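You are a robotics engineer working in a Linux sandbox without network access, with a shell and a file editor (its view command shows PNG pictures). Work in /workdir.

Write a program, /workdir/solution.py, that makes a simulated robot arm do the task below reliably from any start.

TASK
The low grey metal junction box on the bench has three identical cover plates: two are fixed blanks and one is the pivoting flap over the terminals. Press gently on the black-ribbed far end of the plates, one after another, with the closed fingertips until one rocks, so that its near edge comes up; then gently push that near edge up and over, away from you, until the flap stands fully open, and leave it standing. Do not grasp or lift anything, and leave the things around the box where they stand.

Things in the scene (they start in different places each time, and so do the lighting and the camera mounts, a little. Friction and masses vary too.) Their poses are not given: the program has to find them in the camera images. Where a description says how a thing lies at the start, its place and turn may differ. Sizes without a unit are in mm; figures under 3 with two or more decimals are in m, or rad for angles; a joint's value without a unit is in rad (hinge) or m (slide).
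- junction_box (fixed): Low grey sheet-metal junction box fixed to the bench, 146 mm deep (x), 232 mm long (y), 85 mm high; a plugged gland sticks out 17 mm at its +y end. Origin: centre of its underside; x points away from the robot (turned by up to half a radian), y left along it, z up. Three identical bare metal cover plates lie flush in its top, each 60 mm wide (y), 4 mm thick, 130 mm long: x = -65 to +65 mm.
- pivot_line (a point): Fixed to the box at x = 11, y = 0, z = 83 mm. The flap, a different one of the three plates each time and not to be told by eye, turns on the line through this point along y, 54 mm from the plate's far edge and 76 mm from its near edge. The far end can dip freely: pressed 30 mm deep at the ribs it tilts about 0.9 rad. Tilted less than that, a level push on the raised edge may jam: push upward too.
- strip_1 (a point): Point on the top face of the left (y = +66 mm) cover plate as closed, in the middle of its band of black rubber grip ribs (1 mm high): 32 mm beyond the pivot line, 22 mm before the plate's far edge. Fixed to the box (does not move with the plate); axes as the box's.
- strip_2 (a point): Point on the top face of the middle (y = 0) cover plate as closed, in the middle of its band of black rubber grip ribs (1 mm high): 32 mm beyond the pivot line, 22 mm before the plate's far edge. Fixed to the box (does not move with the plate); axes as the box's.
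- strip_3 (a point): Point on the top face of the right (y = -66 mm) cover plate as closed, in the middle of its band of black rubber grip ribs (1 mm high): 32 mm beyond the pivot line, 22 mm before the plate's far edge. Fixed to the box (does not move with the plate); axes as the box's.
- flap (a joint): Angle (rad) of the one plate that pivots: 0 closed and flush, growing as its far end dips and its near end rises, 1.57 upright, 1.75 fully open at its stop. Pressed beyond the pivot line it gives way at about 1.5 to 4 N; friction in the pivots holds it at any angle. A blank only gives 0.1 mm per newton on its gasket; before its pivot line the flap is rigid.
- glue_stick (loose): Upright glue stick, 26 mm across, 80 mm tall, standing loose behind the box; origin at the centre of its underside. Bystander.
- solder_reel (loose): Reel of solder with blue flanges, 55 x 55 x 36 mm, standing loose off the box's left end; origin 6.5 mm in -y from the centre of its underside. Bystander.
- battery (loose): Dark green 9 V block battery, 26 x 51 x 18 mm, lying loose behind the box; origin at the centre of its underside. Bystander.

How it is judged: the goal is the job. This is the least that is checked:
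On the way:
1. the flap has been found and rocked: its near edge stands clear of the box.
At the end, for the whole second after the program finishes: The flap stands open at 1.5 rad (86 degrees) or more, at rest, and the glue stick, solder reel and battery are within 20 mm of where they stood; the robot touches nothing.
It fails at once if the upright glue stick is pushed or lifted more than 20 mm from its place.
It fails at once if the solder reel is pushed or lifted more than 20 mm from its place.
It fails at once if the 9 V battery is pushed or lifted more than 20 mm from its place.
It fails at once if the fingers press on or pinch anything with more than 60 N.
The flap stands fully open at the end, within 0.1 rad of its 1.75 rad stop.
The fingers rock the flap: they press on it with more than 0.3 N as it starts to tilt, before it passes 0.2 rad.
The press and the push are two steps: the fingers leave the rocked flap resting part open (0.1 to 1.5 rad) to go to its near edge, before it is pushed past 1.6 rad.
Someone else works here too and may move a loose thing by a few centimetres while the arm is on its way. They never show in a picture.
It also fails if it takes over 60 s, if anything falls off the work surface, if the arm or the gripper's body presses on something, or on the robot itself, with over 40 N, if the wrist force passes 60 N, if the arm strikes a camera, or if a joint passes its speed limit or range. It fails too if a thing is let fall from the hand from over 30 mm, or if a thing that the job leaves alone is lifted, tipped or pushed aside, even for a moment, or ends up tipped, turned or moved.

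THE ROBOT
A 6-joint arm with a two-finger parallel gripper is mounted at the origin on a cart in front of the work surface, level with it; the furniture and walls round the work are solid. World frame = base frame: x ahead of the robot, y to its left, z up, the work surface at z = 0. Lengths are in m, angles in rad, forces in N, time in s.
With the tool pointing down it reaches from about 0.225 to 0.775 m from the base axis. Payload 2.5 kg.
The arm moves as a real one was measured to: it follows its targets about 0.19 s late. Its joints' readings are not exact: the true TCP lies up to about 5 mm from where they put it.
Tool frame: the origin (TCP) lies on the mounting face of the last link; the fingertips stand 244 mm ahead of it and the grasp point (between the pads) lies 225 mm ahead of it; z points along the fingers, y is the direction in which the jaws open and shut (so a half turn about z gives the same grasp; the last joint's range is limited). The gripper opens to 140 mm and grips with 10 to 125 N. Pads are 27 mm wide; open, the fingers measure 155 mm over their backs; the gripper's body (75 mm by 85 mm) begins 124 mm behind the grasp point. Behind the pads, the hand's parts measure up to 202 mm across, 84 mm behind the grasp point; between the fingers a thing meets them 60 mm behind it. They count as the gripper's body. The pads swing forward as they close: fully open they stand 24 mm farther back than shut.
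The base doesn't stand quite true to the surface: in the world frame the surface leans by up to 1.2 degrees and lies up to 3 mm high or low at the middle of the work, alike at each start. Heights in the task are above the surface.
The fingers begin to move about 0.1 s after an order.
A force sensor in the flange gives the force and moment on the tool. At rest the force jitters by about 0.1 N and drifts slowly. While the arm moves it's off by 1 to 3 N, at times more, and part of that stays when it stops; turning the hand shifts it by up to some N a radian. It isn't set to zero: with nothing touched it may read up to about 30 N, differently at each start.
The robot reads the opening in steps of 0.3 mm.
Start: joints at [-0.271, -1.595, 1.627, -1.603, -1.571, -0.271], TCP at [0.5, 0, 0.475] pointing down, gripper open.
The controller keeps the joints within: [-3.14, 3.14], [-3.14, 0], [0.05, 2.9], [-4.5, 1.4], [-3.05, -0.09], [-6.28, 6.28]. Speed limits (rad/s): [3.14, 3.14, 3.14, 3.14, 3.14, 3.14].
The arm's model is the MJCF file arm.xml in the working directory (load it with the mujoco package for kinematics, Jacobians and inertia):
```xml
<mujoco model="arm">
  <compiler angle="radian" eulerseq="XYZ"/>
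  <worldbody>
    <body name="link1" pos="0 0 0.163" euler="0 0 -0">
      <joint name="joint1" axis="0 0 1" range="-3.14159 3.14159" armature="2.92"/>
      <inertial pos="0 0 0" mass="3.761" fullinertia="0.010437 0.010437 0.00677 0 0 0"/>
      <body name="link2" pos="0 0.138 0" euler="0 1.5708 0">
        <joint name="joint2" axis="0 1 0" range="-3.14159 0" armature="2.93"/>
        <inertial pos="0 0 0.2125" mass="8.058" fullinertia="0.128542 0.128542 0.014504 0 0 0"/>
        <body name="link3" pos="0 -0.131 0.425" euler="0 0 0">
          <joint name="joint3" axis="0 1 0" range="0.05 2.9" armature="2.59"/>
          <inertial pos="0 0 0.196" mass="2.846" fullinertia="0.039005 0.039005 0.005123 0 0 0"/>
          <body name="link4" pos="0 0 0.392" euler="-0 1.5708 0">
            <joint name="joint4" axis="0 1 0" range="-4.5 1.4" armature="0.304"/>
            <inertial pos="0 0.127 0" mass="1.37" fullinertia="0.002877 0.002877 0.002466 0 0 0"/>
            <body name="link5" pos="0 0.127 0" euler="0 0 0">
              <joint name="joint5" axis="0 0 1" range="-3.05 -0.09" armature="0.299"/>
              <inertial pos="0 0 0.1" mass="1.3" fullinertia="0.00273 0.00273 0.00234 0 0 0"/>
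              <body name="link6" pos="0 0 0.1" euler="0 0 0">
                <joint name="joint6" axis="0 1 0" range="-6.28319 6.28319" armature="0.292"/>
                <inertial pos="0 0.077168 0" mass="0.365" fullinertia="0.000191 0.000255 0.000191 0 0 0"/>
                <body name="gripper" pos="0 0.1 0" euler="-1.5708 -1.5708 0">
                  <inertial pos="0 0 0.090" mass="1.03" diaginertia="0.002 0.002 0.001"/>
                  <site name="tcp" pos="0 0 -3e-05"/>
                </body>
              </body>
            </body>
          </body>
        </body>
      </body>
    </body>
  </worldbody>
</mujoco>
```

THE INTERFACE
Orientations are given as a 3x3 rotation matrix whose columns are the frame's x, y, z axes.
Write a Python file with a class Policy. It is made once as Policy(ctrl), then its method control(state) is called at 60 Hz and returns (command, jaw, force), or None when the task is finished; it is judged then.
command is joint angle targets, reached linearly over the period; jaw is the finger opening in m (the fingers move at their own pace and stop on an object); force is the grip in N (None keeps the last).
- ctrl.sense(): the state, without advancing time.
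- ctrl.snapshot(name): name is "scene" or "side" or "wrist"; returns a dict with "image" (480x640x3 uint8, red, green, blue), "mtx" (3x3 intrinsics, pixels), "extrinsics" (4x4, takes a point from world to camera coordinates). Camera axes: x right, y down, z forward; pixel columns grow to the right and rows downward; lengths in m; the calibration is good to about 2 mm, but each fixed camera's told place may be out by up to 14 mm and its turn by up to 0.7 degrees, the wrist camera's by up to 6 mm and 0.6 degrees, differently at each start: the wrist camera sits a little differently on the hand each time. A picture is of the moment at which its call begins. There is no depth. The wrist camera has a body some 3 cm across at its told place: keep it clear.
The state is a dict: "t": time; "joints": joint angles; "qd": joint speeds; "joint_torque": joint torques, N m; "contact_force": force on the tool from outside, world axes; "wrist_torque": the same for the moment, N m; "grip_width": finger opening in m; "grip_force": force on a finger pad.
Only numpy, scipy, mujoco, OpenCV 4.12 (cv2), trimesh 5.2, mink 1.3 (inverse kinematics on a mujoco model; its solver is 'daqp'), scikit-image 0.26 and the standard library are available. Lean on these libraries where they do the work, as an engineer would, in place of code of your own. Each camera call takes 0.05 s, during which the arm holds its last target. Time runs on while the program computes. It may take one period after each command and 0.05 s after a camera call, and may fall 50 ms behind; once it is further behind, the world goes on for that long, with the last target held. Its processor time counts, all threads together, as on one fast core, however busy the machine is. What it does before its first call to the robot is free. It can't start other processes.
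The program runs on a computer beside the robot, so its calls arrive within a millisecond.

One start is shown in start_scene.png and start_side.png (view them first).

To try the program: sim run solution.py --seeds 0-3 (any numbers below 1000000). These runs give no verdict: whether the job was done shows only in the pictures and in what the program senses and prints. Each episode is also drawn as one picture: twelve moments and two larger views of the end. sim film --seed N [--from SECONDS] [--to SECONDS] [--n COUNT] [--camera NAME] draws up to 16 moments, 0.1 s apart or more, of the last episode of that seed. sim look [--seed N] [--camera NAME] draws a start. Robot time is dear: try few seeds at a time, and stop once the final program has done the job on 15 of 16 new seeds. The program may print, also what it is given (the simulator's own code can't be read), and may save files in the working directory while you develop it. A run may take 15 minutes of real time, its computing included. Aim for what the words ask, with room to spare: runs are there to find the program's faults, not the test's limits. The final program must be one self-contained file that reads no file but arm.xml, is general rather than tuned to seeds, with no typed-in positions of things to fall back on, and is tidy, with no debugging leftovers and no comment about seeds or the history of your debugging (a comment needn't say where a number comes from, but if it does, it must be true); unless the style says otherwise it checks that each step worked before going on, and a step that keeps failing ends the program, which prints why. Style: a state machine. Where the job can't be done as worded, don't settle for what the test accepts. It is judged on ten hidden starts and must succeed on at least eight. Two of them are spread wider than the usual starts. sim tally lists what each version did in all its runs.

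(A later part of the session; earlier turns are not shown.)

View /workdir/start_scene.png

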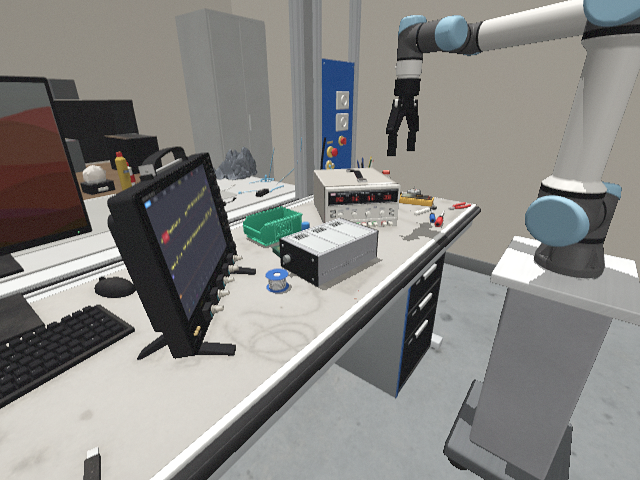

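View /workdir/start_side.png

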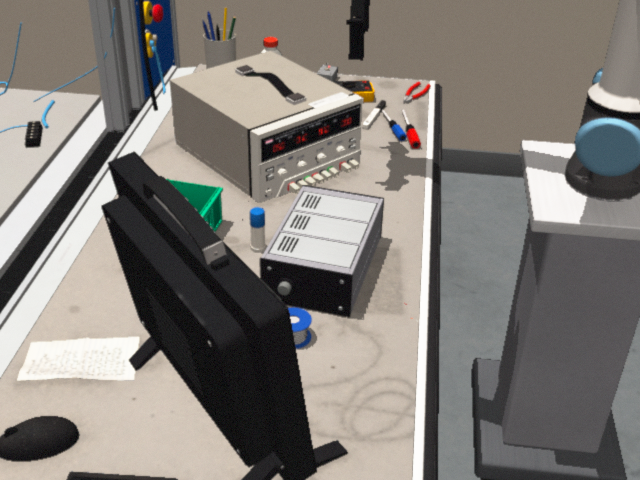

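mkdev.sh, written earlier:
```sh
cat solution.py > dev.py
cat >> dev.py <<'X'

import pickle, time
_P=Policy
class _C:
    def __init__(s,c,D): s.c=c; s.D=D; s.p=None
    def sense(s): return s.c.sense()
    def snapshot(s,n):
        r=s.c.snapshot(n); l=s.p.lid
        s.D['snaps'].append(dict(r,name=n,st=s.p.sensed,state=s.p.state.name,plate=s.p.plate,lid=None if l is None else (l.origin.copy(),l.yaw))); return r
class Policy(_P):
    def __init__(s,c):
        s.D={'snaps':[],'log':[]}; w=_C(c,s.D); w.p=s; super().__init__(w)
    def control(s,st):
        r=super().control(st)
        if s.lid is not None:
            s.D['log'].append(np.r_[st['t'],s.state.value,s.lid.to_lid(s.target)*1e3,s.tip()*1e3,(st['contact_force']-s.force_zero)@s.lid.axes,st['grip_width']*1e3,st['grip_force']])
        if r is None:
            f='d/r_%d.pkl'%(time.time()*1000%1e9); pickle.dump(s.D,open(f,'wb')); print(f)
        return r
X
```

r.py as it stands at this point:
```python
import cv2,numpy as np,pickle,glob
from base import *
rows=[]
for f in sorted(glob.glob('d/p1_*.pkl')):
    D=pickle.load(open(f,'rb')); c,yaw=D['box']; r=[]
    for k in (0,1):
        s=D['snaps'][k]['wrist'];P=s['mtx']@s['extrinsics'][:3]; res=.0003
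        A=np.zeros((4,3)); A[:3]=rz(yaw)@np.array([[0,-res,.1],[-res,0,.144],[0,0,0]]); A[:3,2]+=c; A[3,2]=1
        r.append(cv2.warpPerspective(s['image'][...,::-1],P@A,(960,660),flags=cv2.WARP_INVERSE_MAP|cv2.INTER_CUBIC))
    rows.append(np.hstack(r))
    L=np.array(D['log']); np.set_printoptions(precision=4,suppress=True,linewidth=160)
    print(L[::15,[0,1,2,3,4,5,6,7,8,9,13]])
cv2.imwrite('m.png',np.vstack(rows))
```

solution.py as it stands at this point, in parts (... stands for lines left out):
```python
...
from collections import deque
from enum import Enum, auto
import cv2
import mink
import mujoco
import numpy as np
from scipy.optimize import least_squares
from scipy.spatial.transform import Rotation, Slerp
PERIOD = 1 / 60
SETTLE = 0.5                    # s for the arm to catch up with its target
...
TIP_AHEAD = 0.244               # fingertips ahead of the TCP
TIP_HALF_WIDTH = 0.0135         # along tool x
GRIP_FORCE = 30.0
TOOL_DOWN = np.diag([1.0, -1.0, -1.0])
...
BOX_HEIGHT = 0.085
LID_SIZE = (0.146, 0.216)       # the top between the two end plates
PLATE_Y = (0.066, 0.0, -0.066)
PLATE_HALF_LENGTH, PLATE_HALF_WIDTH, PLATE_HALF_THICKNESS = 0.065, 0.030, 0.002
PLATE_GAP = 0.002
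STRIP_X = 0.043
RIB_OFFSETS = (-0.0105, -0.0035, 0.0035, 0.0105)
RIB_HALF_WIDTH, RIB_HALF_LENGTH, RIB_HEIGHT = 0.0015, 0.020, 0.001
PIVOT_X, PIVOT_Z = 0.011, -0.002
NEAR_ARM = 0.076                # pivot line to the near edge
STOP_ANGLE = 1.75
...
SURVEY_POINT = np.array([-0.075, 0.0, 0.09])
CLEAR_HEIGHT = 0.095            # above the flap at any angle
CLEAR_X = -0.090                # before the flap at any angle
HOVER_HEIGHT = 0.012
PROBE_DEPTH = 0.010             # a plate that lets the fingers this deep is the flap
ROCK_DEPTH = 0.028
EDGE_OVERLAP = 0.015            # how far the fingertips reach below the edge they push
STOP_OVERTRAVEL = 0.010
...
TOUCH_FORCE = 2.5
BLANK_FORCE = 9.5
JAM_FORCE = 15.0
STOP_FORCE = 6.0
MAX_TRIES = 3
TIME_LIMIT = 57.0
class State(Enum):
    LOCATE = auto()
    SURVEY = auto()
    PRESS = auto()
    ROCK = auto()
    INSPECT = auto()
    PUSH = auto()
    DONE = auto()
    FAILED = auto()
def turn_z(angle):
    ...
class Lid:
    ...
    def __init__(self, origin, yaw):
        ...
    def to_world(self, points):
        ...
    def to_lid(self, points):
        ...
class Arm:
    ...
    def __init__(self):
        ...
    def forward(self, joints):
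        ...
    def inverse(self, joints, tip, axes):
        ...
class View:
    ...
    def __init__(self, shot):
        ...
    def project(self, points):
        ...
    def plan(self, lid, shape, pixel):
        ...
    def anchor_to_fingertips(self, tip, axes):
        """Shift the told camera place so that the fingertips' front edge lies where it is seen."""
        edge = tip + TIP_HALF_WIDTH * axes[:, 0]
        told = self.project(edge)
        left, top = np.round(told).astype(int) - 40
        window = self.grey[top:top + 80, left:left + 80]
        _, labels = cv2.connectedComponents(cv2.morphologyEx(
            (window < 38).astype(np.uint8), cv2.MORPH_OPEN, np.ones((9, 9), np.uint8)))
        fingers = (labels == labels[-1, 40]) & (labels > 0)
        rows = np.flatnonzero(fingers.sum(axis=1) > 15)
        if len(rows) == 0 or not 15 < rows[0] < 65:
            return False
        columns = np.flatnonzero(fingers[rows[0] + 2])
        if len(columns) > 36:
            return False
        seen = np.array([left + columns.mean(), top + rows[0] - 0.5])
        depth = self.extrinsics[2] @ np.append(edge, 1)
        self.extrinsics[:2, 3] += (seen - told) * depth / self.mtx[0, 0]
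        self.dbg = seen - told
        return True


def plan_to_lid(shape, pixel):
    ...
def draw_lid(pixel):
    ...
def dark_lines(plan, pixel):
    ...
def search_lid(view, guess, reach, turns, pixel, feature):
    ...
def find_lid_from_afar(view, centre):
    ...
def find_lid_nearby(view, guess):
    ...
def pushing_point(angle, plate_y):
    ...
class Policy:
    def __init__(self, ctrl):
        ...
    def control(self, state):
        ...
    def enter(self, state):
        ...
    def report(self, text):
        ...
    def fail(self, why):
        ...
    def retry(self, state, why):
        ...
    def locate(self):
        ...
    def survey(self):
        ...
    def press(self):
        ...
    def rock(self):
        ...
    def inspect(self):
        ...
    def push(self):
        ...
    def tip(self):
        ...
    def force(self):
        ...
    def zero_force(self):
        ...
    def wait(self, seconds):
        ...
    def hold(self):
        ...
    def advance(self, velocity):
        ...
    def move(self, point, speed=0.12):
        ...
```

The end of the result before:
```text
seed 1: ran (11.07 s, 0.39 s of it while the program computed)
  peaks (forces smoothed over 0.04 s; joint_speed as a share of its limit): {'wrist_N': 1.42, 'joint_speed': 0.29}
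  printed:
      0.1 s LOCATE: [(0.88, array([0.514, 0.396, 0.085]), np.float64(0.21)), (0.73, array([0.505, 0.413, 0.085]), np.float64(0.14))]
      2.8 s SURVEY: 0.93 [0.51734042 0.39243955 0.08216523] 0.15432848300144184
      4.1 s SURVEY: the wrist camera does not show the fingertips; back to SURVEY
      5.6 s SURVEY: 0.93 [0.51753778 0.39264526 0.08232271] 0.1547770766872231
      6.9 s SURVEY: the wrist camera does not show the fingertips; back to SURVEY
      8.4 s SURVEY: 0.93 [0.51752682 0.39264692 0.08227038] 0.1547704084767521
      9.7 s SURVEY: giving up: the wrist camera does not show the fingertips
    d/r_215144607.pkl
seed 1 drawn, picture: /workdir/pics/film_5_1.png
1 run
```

```bash
cd /workdir; python3 -c "
import pickle,cv2,numpy as np
from solution import *
D=pickle.load(open('d/r_215144607.pkl','rb'))
s=D['snaps'][3]; v=View(s); a=Arm(); p,R=a.forward(s['st']['joints']); print(v.project(p+.0135*R[:,0]))
np.set_printoptions(linewidth=200); print(v.grey[250:290:2,316:366:2].astype(int))
cv2.imwrite('m.png',np.hstack([s['image'][...,::-1],cv2.resize(s['image'][220:340,280:400,::-1],(480,480),interpolation=0)]))"
```

View /workdir/m.png

```text
[342.67940319 255.34879646]
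[[200 200 203 200 200 203 204 206 203 204 204 201 201 204 204 203 204 205 198 203 199 200 207 206 204]
 [141 191 196 194 197 202 204 205 202 203 204 201 202 204 205 203 203 206 198 202 198 199 206 206 204]
 [112 114 116 114 124 133 135 136 170 196 201 202 201 204 204 202 203 205 198 201 197 199 206 206 205]
 [113 113 114 113 112 114 114 116 115 115 171 201 201 203 205 202 202 205 198 201 197 200 206 206 204]
 [111 112 114 112 112 112 114 115 113 115 174 198 197 199 200 199 201 204 198 201 198 199 206 205 203]
 [112 112 114 108  67  63  65  65  64  83 159  85  82  83  84  83 136 202 198 202 198 200 205 205 203]
 [111 111 113  92  47  46  46  46  47  49  53  49  50  51  50  51  68 184 197 201 197 199 205 204 203]
 [109 111 113  91  46  45  46  45  47  46  47  47  49  50  50  50  53 161 197 200 197 199 205 204 202]
 [110 110 113  90  43  44  45  46  46  46  46  46  47  48  48  50  50 113 194 201 197 199 205 203 202]
 [109 110 112  91  43  42  43  43  44  45  45  46  46  47  48  48  49  84 192 200 197 199 205 203 202]
 [109 110 112  90  43  42  41  43  43  44  45  45  44  46  46  48  48  58 167 200 196 198 205 202 202]
 [109 109 111  90  42  41  40  41  42  43  44  44  44  45  45  46  48  48 149 200 195 198 204 202 201]
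 [108 109 111  89  40  39  39  41  41  42  42  43  43  44  44  46  46  46 103 196 194 198 204 202 201]
 [108 107 111  88  39  38  38  39  39  41  41  41  42  43  43  44  44  45  73 193 194 198 204 201 201]
 [108 108 110  87  37  36  37  38  39  38  40  41  41  42  41  43  44  44  50 162 193 198 204 201 200]
 [107 107 109  87  37  36  37  36  38  38  39  40  39  40  42  42  43  42  45 148 190 198 203 200 200]
 [108 108 109  87  36  35  35  35  36  37  38  38  38  40  40  40  41  41  43  64 118 130 133 137 191]
 [107 107 109  86  35  34  35  35  35  36  36  38  37  38  39  39  40  40  43  49 104 110 113 112 120]
 [107 107 109  86  34  33  33  34  34  35  34  35  36  37  38  38  39  39  40  44  91 110 113 111 113]
 [100  73  62  49  31  33  33  32  33  35  34  36  35  35  38  38  38  39  38  40  74 109 112 111 111]]
```

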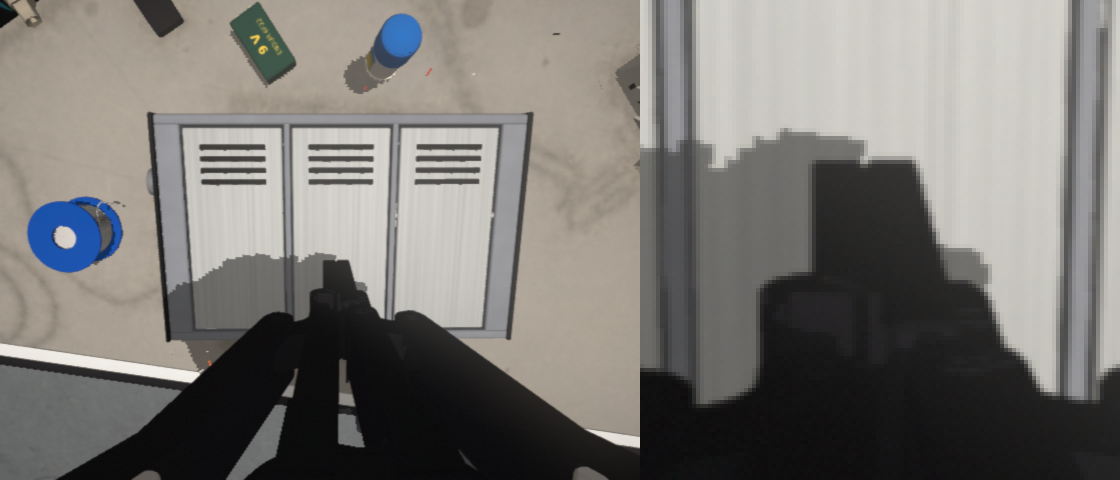

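```bash
cd /workdir; python3 - <<'E'
s=open('solution.py').read()
s=s.replace("""        _, labels = cv2.connectedComponents(cv2.morphologyEx(
            (window < 38).astype""","""        black, bright = np.median(window[-8:, 30:50]), np.percentile(window, 95)
        _, labels = cv2.connectedComponents(cv2.morphologyEx(
            (window < black + 0.17 * (bright - black)).astype""")
open('solution.py','w').write(s)
E
cat > cal.py <<'E'
import pickle,glob
from solution import *
np.set_printoptions(precision=4,suppress=True)
a=Arm()
for f in sorted(glob.glob('d/p1_*.pkl')):
    D=pickle.load(open(f,'rb')); g=Lid(*D['box'])
    for k in (0,1):
        sc,l=find_lid_nearby(View(D['snaps'][k]['wrist']),g); print(k,sc,l.origin,l.yaw)
    v=View(D['snaps'][2]['wrist']); px=.0005
    t=dark_lines(draw_lid(px),px)[:, :150]
    pl=dark_lines(v.plan(l,(292+80,432+80),px),px)
    r=cv2.matchTemplate(pl[:, :230],t,cv2.TM_CCOEFF_NORMED); _,m,_,p=cv2.minMaxLoc(r)
    d=np.array([40-p[1],40-p[0]])*px; print('90deg view minus 0 view (lid axes)',m,d)
    # est = true + R e ; d=(R90-I)e
    e=np.linalg.solve(np.array([[0,-1],[1,0]])-np.eye(2),d); print('e',e)
    for k in (2,3):
        v=View(D['snaps'][k]['wrist']); told=v.extrinsics.copy(); tp,R=a.forward(D['snaps'][k]['st']['joints'])
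        if v.anchor_to_fingertips(tp,R): print(k,v.dbg,(told[:3,:3].T@(v.extrinsics[:3,3]-told[:3,3]))@R@TOOL_DOWN)
E
python3 cal.py; sh mkdev.sh; sim run dev.py --seeds 1
```

```text
0 0.9216799169823437 [0.5174 0.3926 0.0824] 0.15482270107397406
1 0.9247129438672936 [0.5177 0.3927 0.082 ] 0.15432146214067158
90deg view minus 0 view (lid axes) 0.9528674483299255 [-0.002 -0.006]
e [-0.002  0.004]
2 [-6.6346  5.1445] [-0.0029  0.0038  0.0006]
3 [-6.6703  5.1273] [-0.0028  0.0038  0.0006]
0 0.905756577068056 [0.461  0.2535 0.0818] -0.04650721649823072
1 0.9117660522385567 [0.4612 0.253  0.0817] -0.04673635857459443
90deg view minus 0 view (lid axes) 0.9144079089164734 [ 0.004  -0.0015]
e [-0.0027 -0.0013]
2 [2.8522 7.141 ] [-0.004  -0.0016  0.0009]
3 [3.3827 6.1324] [-0.0034 -0.0019  0.0008]
seed 1: ran (39.5 s)
  peaks (forces smoothed over 0.04 s; joint_speed as a share of its limit): {'wrist_N': 10.48, 'joint_speed': 0.29}
  printed:
      0.1 s LOCATE: [(0.88, array([0.514, 0.396, 0.085]), np.float64(0.21)), (0.73, array([0.505, 0.413, 0.085]), np.float64(0.14))]
      2.7 s SURVEY: 0.93 [0.51734132 0.39243367 0.08216521] 0.154375904402176
      4.0 s SURVEY: tip [-7.17942889  5.15491954] shift [-0.00345585  0.00359395  0.00063729]
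      9.0 s PRESS: plate 1 is a blank [0.04306192 0.06606397 0.00035836]
     14.3 s PRESS: plate 2 is a blank [ 4.30547689e-02  6.04808364e-05 -3.95077850e-04]
     24.0 s PRESS: plate 3 gives way
     36.1 s PUSH: angle 1.7939999999999665 [ 0.00796777 -0.06595285  0.05882376] [ 0.00651741 -0.066       0.059     ]
    d/r_215212250.pkl
seed 1 drawn, picture: /workdir/pics/film_6_1.png
1 run
```

View /workdir/pics/film_6_1.png

```bash
cd /workdir; cat > lg.py <<'E'
import pickle,sys,cv2,numpy as np
D=pickle.load(open(sys.argv[1],'rb')); L=np.array(D['log']); np.set_printoptions(precision=2,suppress=True,linewidth=160,threshold=99999)
a,b,k=float(sys.argv[2]),float(sys.argv[3]),int(sys.argv[4])
print(L[(L[:,0]>a)&(L[:,0]<b)][::k])
E
python3 lg.py d/r_215212250.pkl 5.3 9.6 5; python3 lg.py d/r_215212250.pkl 16 27 10;python3 lg.py d/r_215212250.pkl 30 37 7; python3 -c "
import pickle,cv2,numpy as np
S=pickle.load(open('d/r_215212250.pkl','rb'))['snaps'][-6:]
cv2.imwrite('m.png',np.vstack([np.hstack([s['image'][...,::-1] for s in S[i:i+3]]) for i in (0,3)]))"
```

View /workdir/m.png

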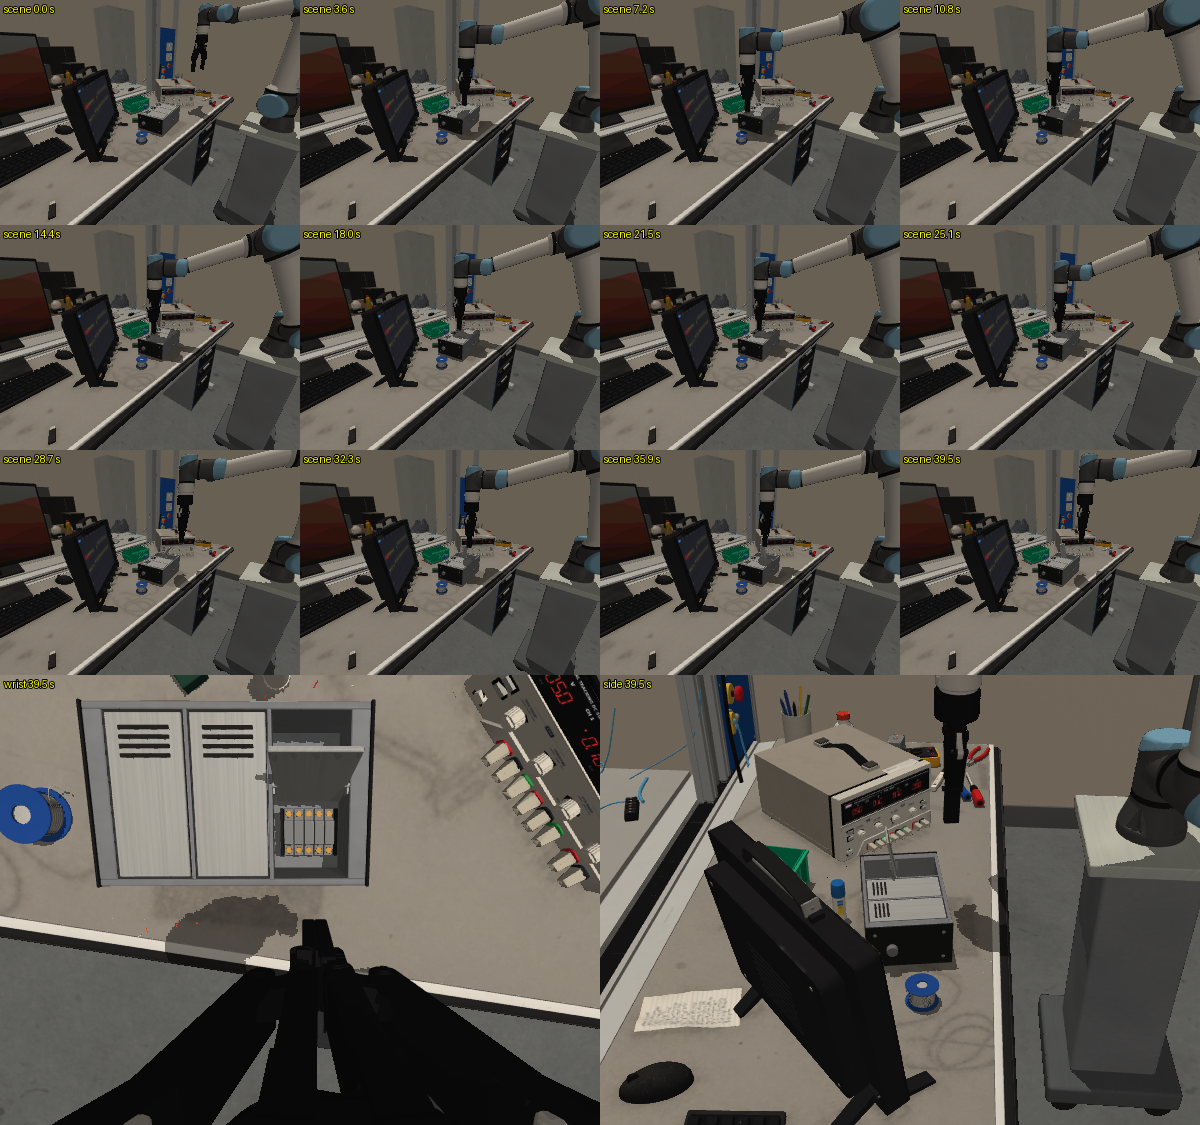

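```text
[[  5.32   3.    43.    66.    12.    42.95  65.95  11.99   0.57 -17.27  -7.27   0.     0.  ]
 [  5.4    3.    43.    66.    12.    42.98  65.98  11.98   0.47 -17.37  -7.51   0.     0.  ]
 [  5.48   3.    43.    66.    11.93  43.    66.02  12.03  -0.     0.18  -0.1    0.     0.  ]
 [  5.57   3.    43.    66.    11.6   43.01  66.01  12.01   0.15   0.1    0.34   0.     0.  ]
 [  5.65   3.    43.    66.    11.27  43.01  66.01  11.9   -0.14  -0.01  -0.16   0.     0.  ]
 [  5.73   3.    43.    66.    10.93  43.01  65.99  11.63  -0.13   0.15   0.18   0.     0.  ]
 [  5.82   3.    43.    66.    10.6   43.02  65.99  11.36  -0.15  -0.11  -0.07   0.     0.  ]
 [  5.9    3.    43.    66.    10.27  42.99  66.01  11.02  -0.22   0.09   0.09   0.     0.  ]
 [  5.98   3.    43.    66.     9.93  43.01  65.98  10.71  -0.73  -0.12   0.09   0.     0.  ]
 [  6.07   3.    43.    66.     9.6   43.    65.99  10.37  -0.06  -0.09   0.25   0.     0.  ]
 [  6.15   3.    43.    66.     9.27  43.01  65.99  10.04  -0.16   0.16   0.04   0.     0.  ]
 [  6.23   3.    43.    66.     8.93  43.    65.99   9.69  -0.22   0.37  -0.11   0.     0.  ]
 [  6.32   3.    43.    66.     8.6   42.97  66.     9.35  -0.55   0.17  -0.31   0.     0.  ]
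 [  6.4    3.    43.    66.     8.27  43.    66.03   9.04  -0.42   0.31   0.18   0.     0.  ]
 [  6.48   3.    43.    66.     7.93  43.01  65.99   8.72  -0.04   0.12  -0.23   0.     0.  ]
 [  6.57   3.    43.    66.     7.6   43.01  65.98   8.38   0.08   0.41  -0.07   0.     0.  ]
 [  6.65   3.    43.    66.     7.27  43.01  66.     8.05   0.12   0.21   0.03   0.     0.  ]
 [  6.73   3.    43.    66.     6.93  43.01  66.     7.72  -0.11  -0.04   0.28   0.     0.  ]
 [  6.82   3.    43.    66.     6.6   42.99  66.02   7.39   0.25   0.3   -0.25   0.     0.  ]
 [  6.9    3.    43.    66.     6.27  43.01  65.99   7.05   0.23   0.28  -0.11   0.     0.  ]
 [  6.98   3.    43.    66.     5.93  42.99  66.01   6.72   0.4    0.23  -0.02   0.     0.  ]
 [  7.07   3.    43.    66.     5.6   43.    66.02   6.39   0.62  -0.01   0.03   0.     0.  ]
 [  7.15   3.    43.    66.     5.27  43.01  65.97   6.06   0.33   0.28   0.26   0.     0.  ]
 [  7.23   3.    43.    66.     4.93  43.    66.01   5.73   0.27  -0.21  -0.07   0.     0.  ]
 [  7.32   3.    43.    66.     4.6   43.    66.     5.36   0.04  -0.21   0.4    0.     0.  ]
 [  7.4    3.    43.    66.     4.27  43.    66.01   5.06   0.24  -0.22   0.24   0.     0.  ]
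 [  7.48   3.    43.    66.     3.93  42.99  65.99   4.72  -0.04   0.12   0.25   0.     0.  ]
 [  7.57   3.    43.    66.     3.6   43.    65.98   4.37  -0.35   0.09   0.16   0.     0.  ]
 [  7.65   3.    43.    66.     3.27  43.02  65.98   4.03   0.1   -0.17   0.21   0.     0.  ]
 [  7.73   3.    43.    66.     2.93  43.    66.     3.72   0.19   0.07   0.55   0.     0.  ]
 [  7.82   3.    43.    66.     2.6   42.98  66.     3.37   0.11   0.06   0.84   0.     0.  ]
 [  7.9    3.    43.    66.     2.27  42.98  66.     3.05   0.27  -0.04   0.3    0.     0.  ]
 [  7.98   3.    43.    66.     1.93  43.    65.99   2.72   0.32  -0.31   0.52   0.     0.  ]
 [  8.07   3.    43.    66.     1.6   43.01  66.02   2.39   0.27   0.32   0.33   0.     0.  ]
 [  8.15   3.    43.    66.     1.27  43.    66.01   2.03   0.47  -0.1    0.59   0.     0.  ]
 [  8.23   3.    43.    66.     0.93  43.01  66.01   1.74   0.49   0.34   0.12   0.     0.  ]
 [  8.32   3.    43.    66.     0.6   43.    66.     1.42  -0.27  -0.16   1.55   0.     0.64]
 [  8.4    3.    43.    66.     0.33  43.02  66.01   1.22  -0.49  -0.43   3.24  -0.     1.35]
 [  8.48   3.    43.    66.     0.17  43.05  66.04   1.05  -1.24  -0.6    4.35  -0.     2.09]
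 [  8.57   3.    43.    66.    -0.    43.04  66.05   0.89  -2.07  -0.83   5.6    0.     2.64]
 [  8.65   3.    43.    66.    -0.17  43.04  66.04   0.75  -2.36  -0.93   6.49   0.     3.1 ]
 [  8.73   3.    43.    66.    -0.33  43.06  66.05   0.69  -2.53  -1.2    7.26   0.     3.51]
 [  8.82   3.    43.    66.    -0.5   43.06  66.07   0.59  -3.21  -1.49   8.4    0.     3.92]
 [  8.9    3.    43.    66.    -0.67  43.07  66.07   0.5   -3.42  -1.38   9.23   0.     4.31]
 [  8.98   3.    43.06  66.06   0.37  43.06  66.06   0.36  -3.87  -1.39   9.78   0.     4.7 ]
 [  9.07   3.    43.06  66.06   1.56  43.05  66.07   0.4   -3.76  -1.46   9.54   0.     4.66]
 [  9.15   3.    43.04  66.04   5.27  43.    66.06   0.86  -2.35  -1.37   5.86   0.     2.72]
 [  9.23   3.    43.01  66.01   9.56  43.    66.03   2.06   0.6    0.21  -0.2   -0.     0.  ]
 [  9.32   3.    43.    66.    11.81  42.98  66.02   4.8    0.28   0.51  -0.96  -0.     0.  ]
 [  9.4    3.    43.    65.87  12.    43.06  66.03   8.07  -0.08   0.36  -1.22  -0.     0.  ]
 [  9.48   3.    43.    61.53  12.    43.1   65.97  10.23   0.41   0.23  -0.73  -0.     0.  ]
 [  9.57   3.    43.    49.06  12.    43.06  64.94  11.23   0.54   1.18  -0.15  -0.     0.  ]]
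[[ 16.02   3.    43.   -66.    11.53  43.02 -66.    11.99   0.01   0.02   0.2   -0.     0.  ]
 [ 16.18   3.    43.   -66.    10.87  43.   -65.99  11.59  -0.24   0.21   0.26  -0.     0.  ]
 [ 16.35   3.    43.   -66.    10.2   43.   -66.01  10.95  -0.28  -0.18   0.3   -0.     0.  ]
 [ 16.52   3.    43.   -66.     9.53  43.   -66.    10.32  -0.41  -0.17   0.33  -0.     0.  ]
 [ 16.68   3.    43.   -66.     8.87  43.   -66.     9.64  -0.13  -0.08   0.85  -0.     0.  ]
 [ 16.85   3.    43.   -66.     8.2   43.   -66.     8.99  -0.17  -0.1    0.6   -0.     0.  ]
 [ 17.02   3.    43.   -66.     7.53  43.01 -66.02   8.31  -0.13  -0.22   0.69  -0.     0.  ]
 [ 17.18   3.    43.   -66.     6.87  43.   -65.98   7.65  -0.21   0.15   0.75  -0.     0.  ]
 [ 17.35   3.    43.   -66.     6.2   43.01 -66.01   7.     0.02  -0.19   0.21  -0.     0.  ]
 [ 17.52   3.    43.   -66.     5.53  43.01 -65.99   6.34   0.34  -0.27   0.62  -0.     0.  ]
 [ 17.68   3.    43.   -66.     4.87  42.99 -66.     5.63  -0.25  -0.04   0.6   -0.     0.  ]
 [ 17.85   3.    43.   -66.     4.2   42.98 -65.99   4.99   0.46   0.16   0.95  -0.     0.  ]
 [ 18.02   3.    43.   -66.     3.53  43.   -66.     4.31  -0.05   0.08   0.81  -0.     0.  ]
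 [ 18.18   3.    43.   -66.     2.87  43.01 -66.02   3.64   0.06  -0.19   1.15  -0.     0.  ]
 [ 18.35   3.    43.   -66.     2.2   43.   -65.98   2.98   0.28  -0.46   1.05  -0.     0.  ]
 [ 18.52   3.    43.   -66.     1.53  42.99 -65.98   2.32  -0.1   -0.33   1.09  -0.     0.  ]
 [ 18.68   3.    43.   -66.     0.87  42.99 -66.     1.64   0.24  -0.57   0.99  -0.     0.  ]
 [ 18.85   3.    43.   -66.     0.2   43.01 -66.01   0.98   0.53  -0.36   0.94  -0.     0.  ]
 [ 19.02   3.    43.   -66.    -0.47  43.   -65.99   0.31   0.13  -0.82   0.73  -0.     0.  ]
 [ 19.18   3.    43.   -66.    -1.1   43.02 -65.98  -0.27  -1.16  -1.09   3.47  -0.     1.27]
 [ 19.35   3.    43.   -66.    -1.43  43.05 -65.99  -0.73  -0.55  -0.75   3.28  -0.     1.34]
 [ 19.52   3.    43.   -66.    -1.77  43.1  -66.    -1.1   -0.47  -1.07   3.48  -0.     1.34]
 [ 19.68   3.    43.   -66.    -2.1   43.09 -66.    -1.46  -0.9   -0.96   3.36  -0.     1.35]
 [ 19.85   3.    43.   -66.    -2.43  43.11 -65.97  -1.77  -0.63  -0.96   3.41  -0.     1.35]
 [ 20.02   3.    43.   -66.    -2.77  43.11 -66.    -2.09  -0.62  -0.85   3.41  -0.     1.35]
 [ 20.18   3.    43.   -66.    -3.1   43.11 -65.96  -2.45  -0.67  -0.92   3.38  -0.     1.35]
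 [ 20.35   3.    43.   -66.    -3.43  43.1  -65.95  -2.78  -0.56  -0.87   3.23  -0.     1.35]
 [ 20.52   3.    43.   -66.    -3.77  43.09 -65.98  -3.12  -0.78  -0.63   3.37  -0.     1.35]
 [ 20.68   3.    43.   -66.    -4.1   43.1  -65.96  -3.45  -0.74  -0.99   3.78  -0.     1.34]
 [ 20.85   3.    43.   -66.    -4.43  43.08 -65.95  -3.79  -1.05  -1.03   3.59  -0.     1.33]
 [ 21.02   3.    43.   -66.    -4.77  43.05 -65.93  -4.12  -1.05  -1.04   3.78  -0.     1.32]
 [ 21.18   3.    43.   -66.    -5.1   43.04 -65.97  -4.44  -1.13  -1.12   3.42  -0.     1.31]
 [ 21.35   3.    43.   -66.    -5.43  43.03 -65.96  -4.8   -1.37  -0.69   3.69  -0.     1.3 ]
 [ 21.52   3.    43.   -66.    -5.77  42.96 -65.93  -5.19  -1.64  -0.62   3.91  -0.     1.29]
 [ 21.68   3.    43.   -66.    -6.1   42.99 -65.91  -5.48  -1.21  -0.66   4.26  -0.     1.28]
 [ 21.85   3.    43.   -66.    -6.43  43.02 -65.94  -5.8   -1.17  -0.58   4.15  -0.     1.27]
 [ 22.02   3.    43.   -66.    -6.77  43.   -65.92  -6.13  -1.45  -0.45   3.71  -0.     1.27]
 [ 22.18   3.    43.   -66.    -7.1   43.02 -65.93  -6.45  -1.18  -0.26   4.03  -0.     1.26]
 [ 22.35   3.    43.   -66.    -7.43  43.02 -65.95  -6.82  -1.15  -0.65   4.26  -0.     1.25]
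 [ 22.52   3.    43.   -66.    -7.77  43.04 -65.94  -7.11  -1.22  -0.63   4.14  -0.     1.25]
 [ 22.68   3.    43.   -66.    -8.1   43.07 -65.92  -7.44  -1.01  -0.46   4.3   -0.     1.24]
 [ 22.85   3.    43.   -66.    -8.43  43.05 -65.93  -7.77  -0.76  -0.46   3.97  -0.     1.23]
 [ 23.02   3.    43.   -66.    -8.77  43.08 -65.94  -8.1   -0.74   0.05   4.19  -0.     1.22]
 [ 23.18   3.    43.   -66.    -9.1   43.07 -65.93  -8.44  -0.9   -0.11   4.23  -0.     1.21]
 [ 23.35   3.    43.   -66.    -9.43  43.08 -65.92  -8.76  -0.94  -0.18   4.31  -0.     1.21]
 [ 23.52   3.    43.   -66.    -9.77  43.09 -65.94  -9.08  -0.39  -0.2    4.06  -0.     1.2 ]
 [ 23.68   3.    43.   -66.   -10.1   43.1  -65.94  -9.43  -0.59   0.15   3.91  -0.     1.19]
 [ 23.85   3.    43.   -66.   -10.43  43.11 -65.91  -9.73  -0.35  -0.45   4.12  -0.     1.18]
 [ 24.02   4.    43.   -66.   -11.27  43.12 -65.95 -10.08  -0.3    0.09   3.74  -0.     1.17]
 [ 24.18   4.    43.   -66.   -13.27  43.14 -65.93 -10.93  -0.64  -0.16   4.62  -0.     1.22]
 [ 24.35   4.    43.   -66.   -15.27  43.16 -65.95 -12.67  -0.49  -0.83   4.37  -0.     1.19]
 [ 24.52   4.    43.   -66.   -17.27  43.19 -65.95 -14.62   0.43   0.02   3.25  -0.     1.12]
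 [ 24.68   4.    43.   -66.   -19.27  43.19 -65.94 -16.6    0.47  -0.02   3.66  -0.     1.05]
 [ 24.85   4.    43.   -66.   -21.27  43.21 -65.96 -18.6    0.58  -0.58   3.74  -0.     0.98]
 [ 25.02   4.    43.   -66.   -23.27  43.23 -65.97 -20.6    0.73  -0.69   3.19  -0.     0.92]
 [ 25.18   4.    43.   -66.   -25.27  43.22 -65.98 -22.64   0.91  -0.14   3.23  -0.     0.86]
 [ 25.35   4.    43.   -66.   -27.27  43.21 -65.96 -24.65   0.59  -0.29   2.81  -0.     0.8 ]
 [ 25.52   4.    43.   -66.   -28.07  43.2  -65.98 -26.64   0.56  -0.11   2.12  -0.     0.75]
 [ 25.68   4.    43.   -66.   -28.07  43.18 -65.98 -27.59   0.84  -0.37   2.45  -0.     0.7 ]
 [ 25.85   4.    43.   -66.   -25.91  43.18 -65.98 -27.8    1.3   -0.08   2.29  -0.     0.69]
 [ 26.02   4.    43.   -66.    -9.54  42.88 -66.05 -25.26   0.12  -0.55  -0.1   -0.     0.  ]
 [ 26.18   4.    43.   -66.    22.37  42.88 -66.03 -10.72   0.5   -0.55  -1.28  -0.     0.  ]
 [ 26.35   4.    43.   -66.    58.65  43.23 -65.95  17.89   0.27  -1.55  -1.31  -0.     0.  ]
 [ 26.52   4.    43.   -66.    85.2   43.55 -65.9   52.02   1.01  -0.77  -0.09  -0.     0.  ]
 [ 26.68   4.    43.   -66.    94.7   43.5  -65.91  79.07  -0.14  -0.2    0.85  -0.     0.  ]
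 [ 26.85   5.    42.13 -66.    95.    43.23 -65.94  91.53  -0.56  -0.23   0.54  -0.     0.  ]]
[[ 30.02   6.   -59.47 -66.    34.8  -59.5  -66.02  34.79  -0.55  -0.49  -0.12  -0.     0.  ]
 [ 30.13   6.   -58.97 -66.    35.36 -59.49 -66.    34.79   0.01  -0.03  -0.17  -0.     0.  ]
 [ 30.25   6.   -57.15 -66.    37.25 -59.28 -66.02  35.05  -0.18   0.39   0.12  -0.     0.  ]
 [ 30.37   6.   -55.27 -66.    39.08 -58.11 -65.99  36.27   0.63   0.23   0.07  -0.     0.  ]
 [ 30.48   6.   -53.32 -66.    40.84 -56.44 -66.01  37.93   0.78   0.59  -0.18  -0.     0.  ]
 [ 30.6    6.   -51.31 -66.    42.53 -54.59 -66.    39.66   0.79   0.29  -0.1   -0.     0.  ]
 [ 30.72   6.   -49.24 -66.    44.15 -52.65 -65.96  41.39   0.1    0.75  -0.05  -0.     0.  ]
 [ 30.83   6.   -47.11 -66.    45.69 -50.62 -65.99  43.04   0.2   -0.38   0.    -0.     0.  ]
 [ 30.95   6.   -44.93 -66.    47.16 -48.52 -66.01  44.63   0.47  -0.28  -0.52  -0.     0.  ]
 [ 31.07   6.   -42.7  -66.    48.54 -46.38 -66.    46.17   0.32   0.21  -0.15  -0.     0.  ]
 [ 31.18   6.   -40.41 -66.    49.85 -44.21 -66.    47.58  -0.31   0.57  -0.48  -0.     0.27]
 [ 31.3    6.   -38.09 -66.    51.07 -42.05 -65.99  48.9   -0.72  -0.08   0.37  -0.     0.47]
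 [ 31.42   6.   -35.71 -66.    52.21 -39.76 -66.    50.2   -1.    -0.23   1.48   0.     0.61]
 [ 31.53   6.   -33.3  -66.    53.27 -37.38 -65.99  51.45  -1.2    0.15   0.86  -0.     0.7 ]
 [ 31.65   6.   -30.85 -66.    54.24 -34.99 -65.95  52.6   -1.47   0.14   1.28  -0.     0.68]
 [ 31.77   6.   -28.36 -66.    55.12 -32.58 -65.97  53.6   -1.04  -0.18   0.95  -0.     0.62]
 [ 31.88   6.   -25.84 -66.    55.92 -30.11 -65.96  54.54  -1.23   0.08   1.01  -0.     0.53]
 [ 32.     6.   -23.3  -66.    56.62 -27.62 -65.97  55.39  -0.99   0.22   0.89  -0.     0.49]
 [ 32.12   6.   -20.73 -66.    57.24 -25.08 -65.96  56.18  -0.73   0.13   0.07  -0.     0.45]
 [ 32.23   6.   -18.13 -66.    57.76 -22.52 -65.96  56.81  -1.24  -0.13   0.98  -0.     0.42]
 [ 32.35   6.   -15.52 -66.    58.19 -19.93 -65.96  57.42  -1.23   0.63   1.07  -0.     0.4 ]
 [ 32.47   6.   -12.89 -66.    58.53 -17.32 -65.96  57.93  -0.85   0.42   1.04  -0.     0.37]
 [ 32.58   6.   -10.25 -66.    58.78 -14.72 -65.95  58.28  -0.87   0.27   0.44  -0.     0.35]
 [ 32.7    6.    -7.6  -66.    58.94 -12.06 -65.94  58.64  -0.93   0.25   1.01  -0.     0.34]
 [ 32.82   6.    -4.94 -66.    59.    -9.43 -65.95  58.85  -0.29   0.82   0.36  -0.     0.32]
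 [ 32.93   6.    -2.72 -66.    59.    -6.8  -65.94  58.96  -0.58   0.5    1.26  -0.     0.3 ]
 [ 33.05   6.    -2.05 -66.    59.    -4.39 -65.97  59.03  -0.67   0.43   1.18  -0.     0.3 ]
 [ 33.17   6.    -1.62 -66.    59.    -2.91 -65.95  58.99  -0.89   0.51   0.9   -0.     0.35]
 [ 33.28   6.    -1.19 -66.    59.    -2.09 -65.95  59.02  -0.4    0.17   0.92  -0.     0.34]
 [ 33.4    6.    -0.77 -66.    59.    -1.59 -65.94  59.    -0.94   0.2    0.53  -0.     0.34]
 [ 33.52   6.    -0.34 -66.    59.    -1.12 -65.96  59.    -0.92   0.41   0.55  -0.     0.33]
 [ 33.63   6.     0.09 -66.    59.    -0.7  -65.96  58.98  -0.87   0.05   0.77  -0.     0.33]
 [ 33.75   6.     0.52 -66.    59.    -0.27 -65.96  59.    -0.84   0.49   0.13  -0.     0.33]
 [ 33.87   6.     0.95 -66.    59.     0.15 -65.95  58.98  -0.76   0.54   0.1   -0.     0.33]
 [ 33.98   6.     1.38 -66.    59.     0.59 -65.93  58.98  -0.73   0.32   0.13  -0.     0.33]
 [ 34.1    6.     1.81 -66.    59.     0.99 -65.95  58.97  -0.75   0.52  -0.08  -0.     0.33]
 [ 34.22   6.     2.24 -66.    59.     1.41 -65.94  58.94  -0.84   0.24  -0.12  -0.     0.32]
 [ 34.33   6.     2.67 -66.    59.     1.84 -65.94  58.93  -0.87   0.27  -0.07  -0.     0.32]
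 [ 34.45   6.     3.1  -66.    59.     2.27 -65.95  58.94  -0.68   0.46  -0.04  -0.     0.32]
 [ 34.57   6.     3.53 -66.    59.     2.67 -65.93  58.9   -0.9    0.38   0.17  -0.     0.31]
 [ 34.68   6.     3.97 -66.    59.     3.11 -65.94  58.9   -0.73   0.2   -0.02  -0.     0.31]
 [ 34.8    6.     4.4  -66.    59.     3.54 -65.98  58.9   -0.67  -0.11  -0.16  -0.     0.31]
 [ 34.92   6.     4.83 -66.    59.     3.99 -65.97  58.91  -0.6    0.04  -0.14  -0.     0.31]
 [ 35.03   6.     5.27 -66.    59.     4.42 -65.97  58.93  -0.79  -0.06  -0.21  -0.     0.31]
 [ 35.15   6.     5.7  -66.    59.     4.84 -65.97  58.92  -0.46   0.06  -0.03  -0.     0.31]
 [ 35.27   6.     6.14 -66.    59.     5.27 -65.95  58.92  -0.76   0.23  -0.14  -0.     0.31]
 [ 35.38   6.     6.58 -66.    59.     5.72 -65.97  58.9   -0.74   0.34  -0.24  -0.     0.31]
 [ 35.5    6.     7.02 -66.    59.     6.14 -65.98  58.88  -0.76  -0.24  -0.01  -0.     0.31]
 [ 35.62   6.     7.46 -66.    59.     6.59 -65.99  58.91  -0.81   0.18  -0.15  -0.     0.31]
 [ 35.73   6.     7.9  -66.    59.     7.04 -65.98  58.93  -0.78   0.13  -0.17  -0.     0.31]
 [ 35.85   6.     8.34 -66.    59.     7.46 -65.99  58.89  -0.67   0.55  -0.24  -0.     0.3 ]
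 [ 35.97   6.     8.79 -66.    59.     7.76 -65.97  58.85  -3.1    0.02   0.92   0.     1.44]
 [ 36.08   6.     9.23 -66.    59.     7.93 -65.96  58.83  -5.68  -0.42   2.3    0.     2.93]
 [ 36.2    6.     4.86 -65.95  58.82   8.   -65.93  58.82  -7.07  -0.43   3.17   0.     3.57]
 [ 36.32   6.    -9.37 -65.95  58.82   6.46 -65.96  58.82   1.28  -0.13  -0.15   0.     0.  ]
 [ 36.43   6.   -20.97 -65.95  58.82  -2.06 -65.99  58.78   1.42  -1.06  -0.13   0.     0.  ]
 [ 36.55   6.   -22.33 -65.95  58.98 -13.22 -65.9   58.88   0.49   0.77  -0.38   0.     0.  ]
 [ 36.67   6.   -30.04 -65.96  63.09 -19.43 -65.89  59.09   0.94  -0.03   0.8    0.     0.  ]
 [ 36.78   6.   -49.36 -65.97  73.37 -25.7  -66.01  61.09   2.41   0.03  -1.35   0.     0.  ]
 [ 36.9    6.   -72.03 -65.99  85.43 -39.   -66.01  67.87   0.95  -0.37  -0.76   0.     0.  ]]
```

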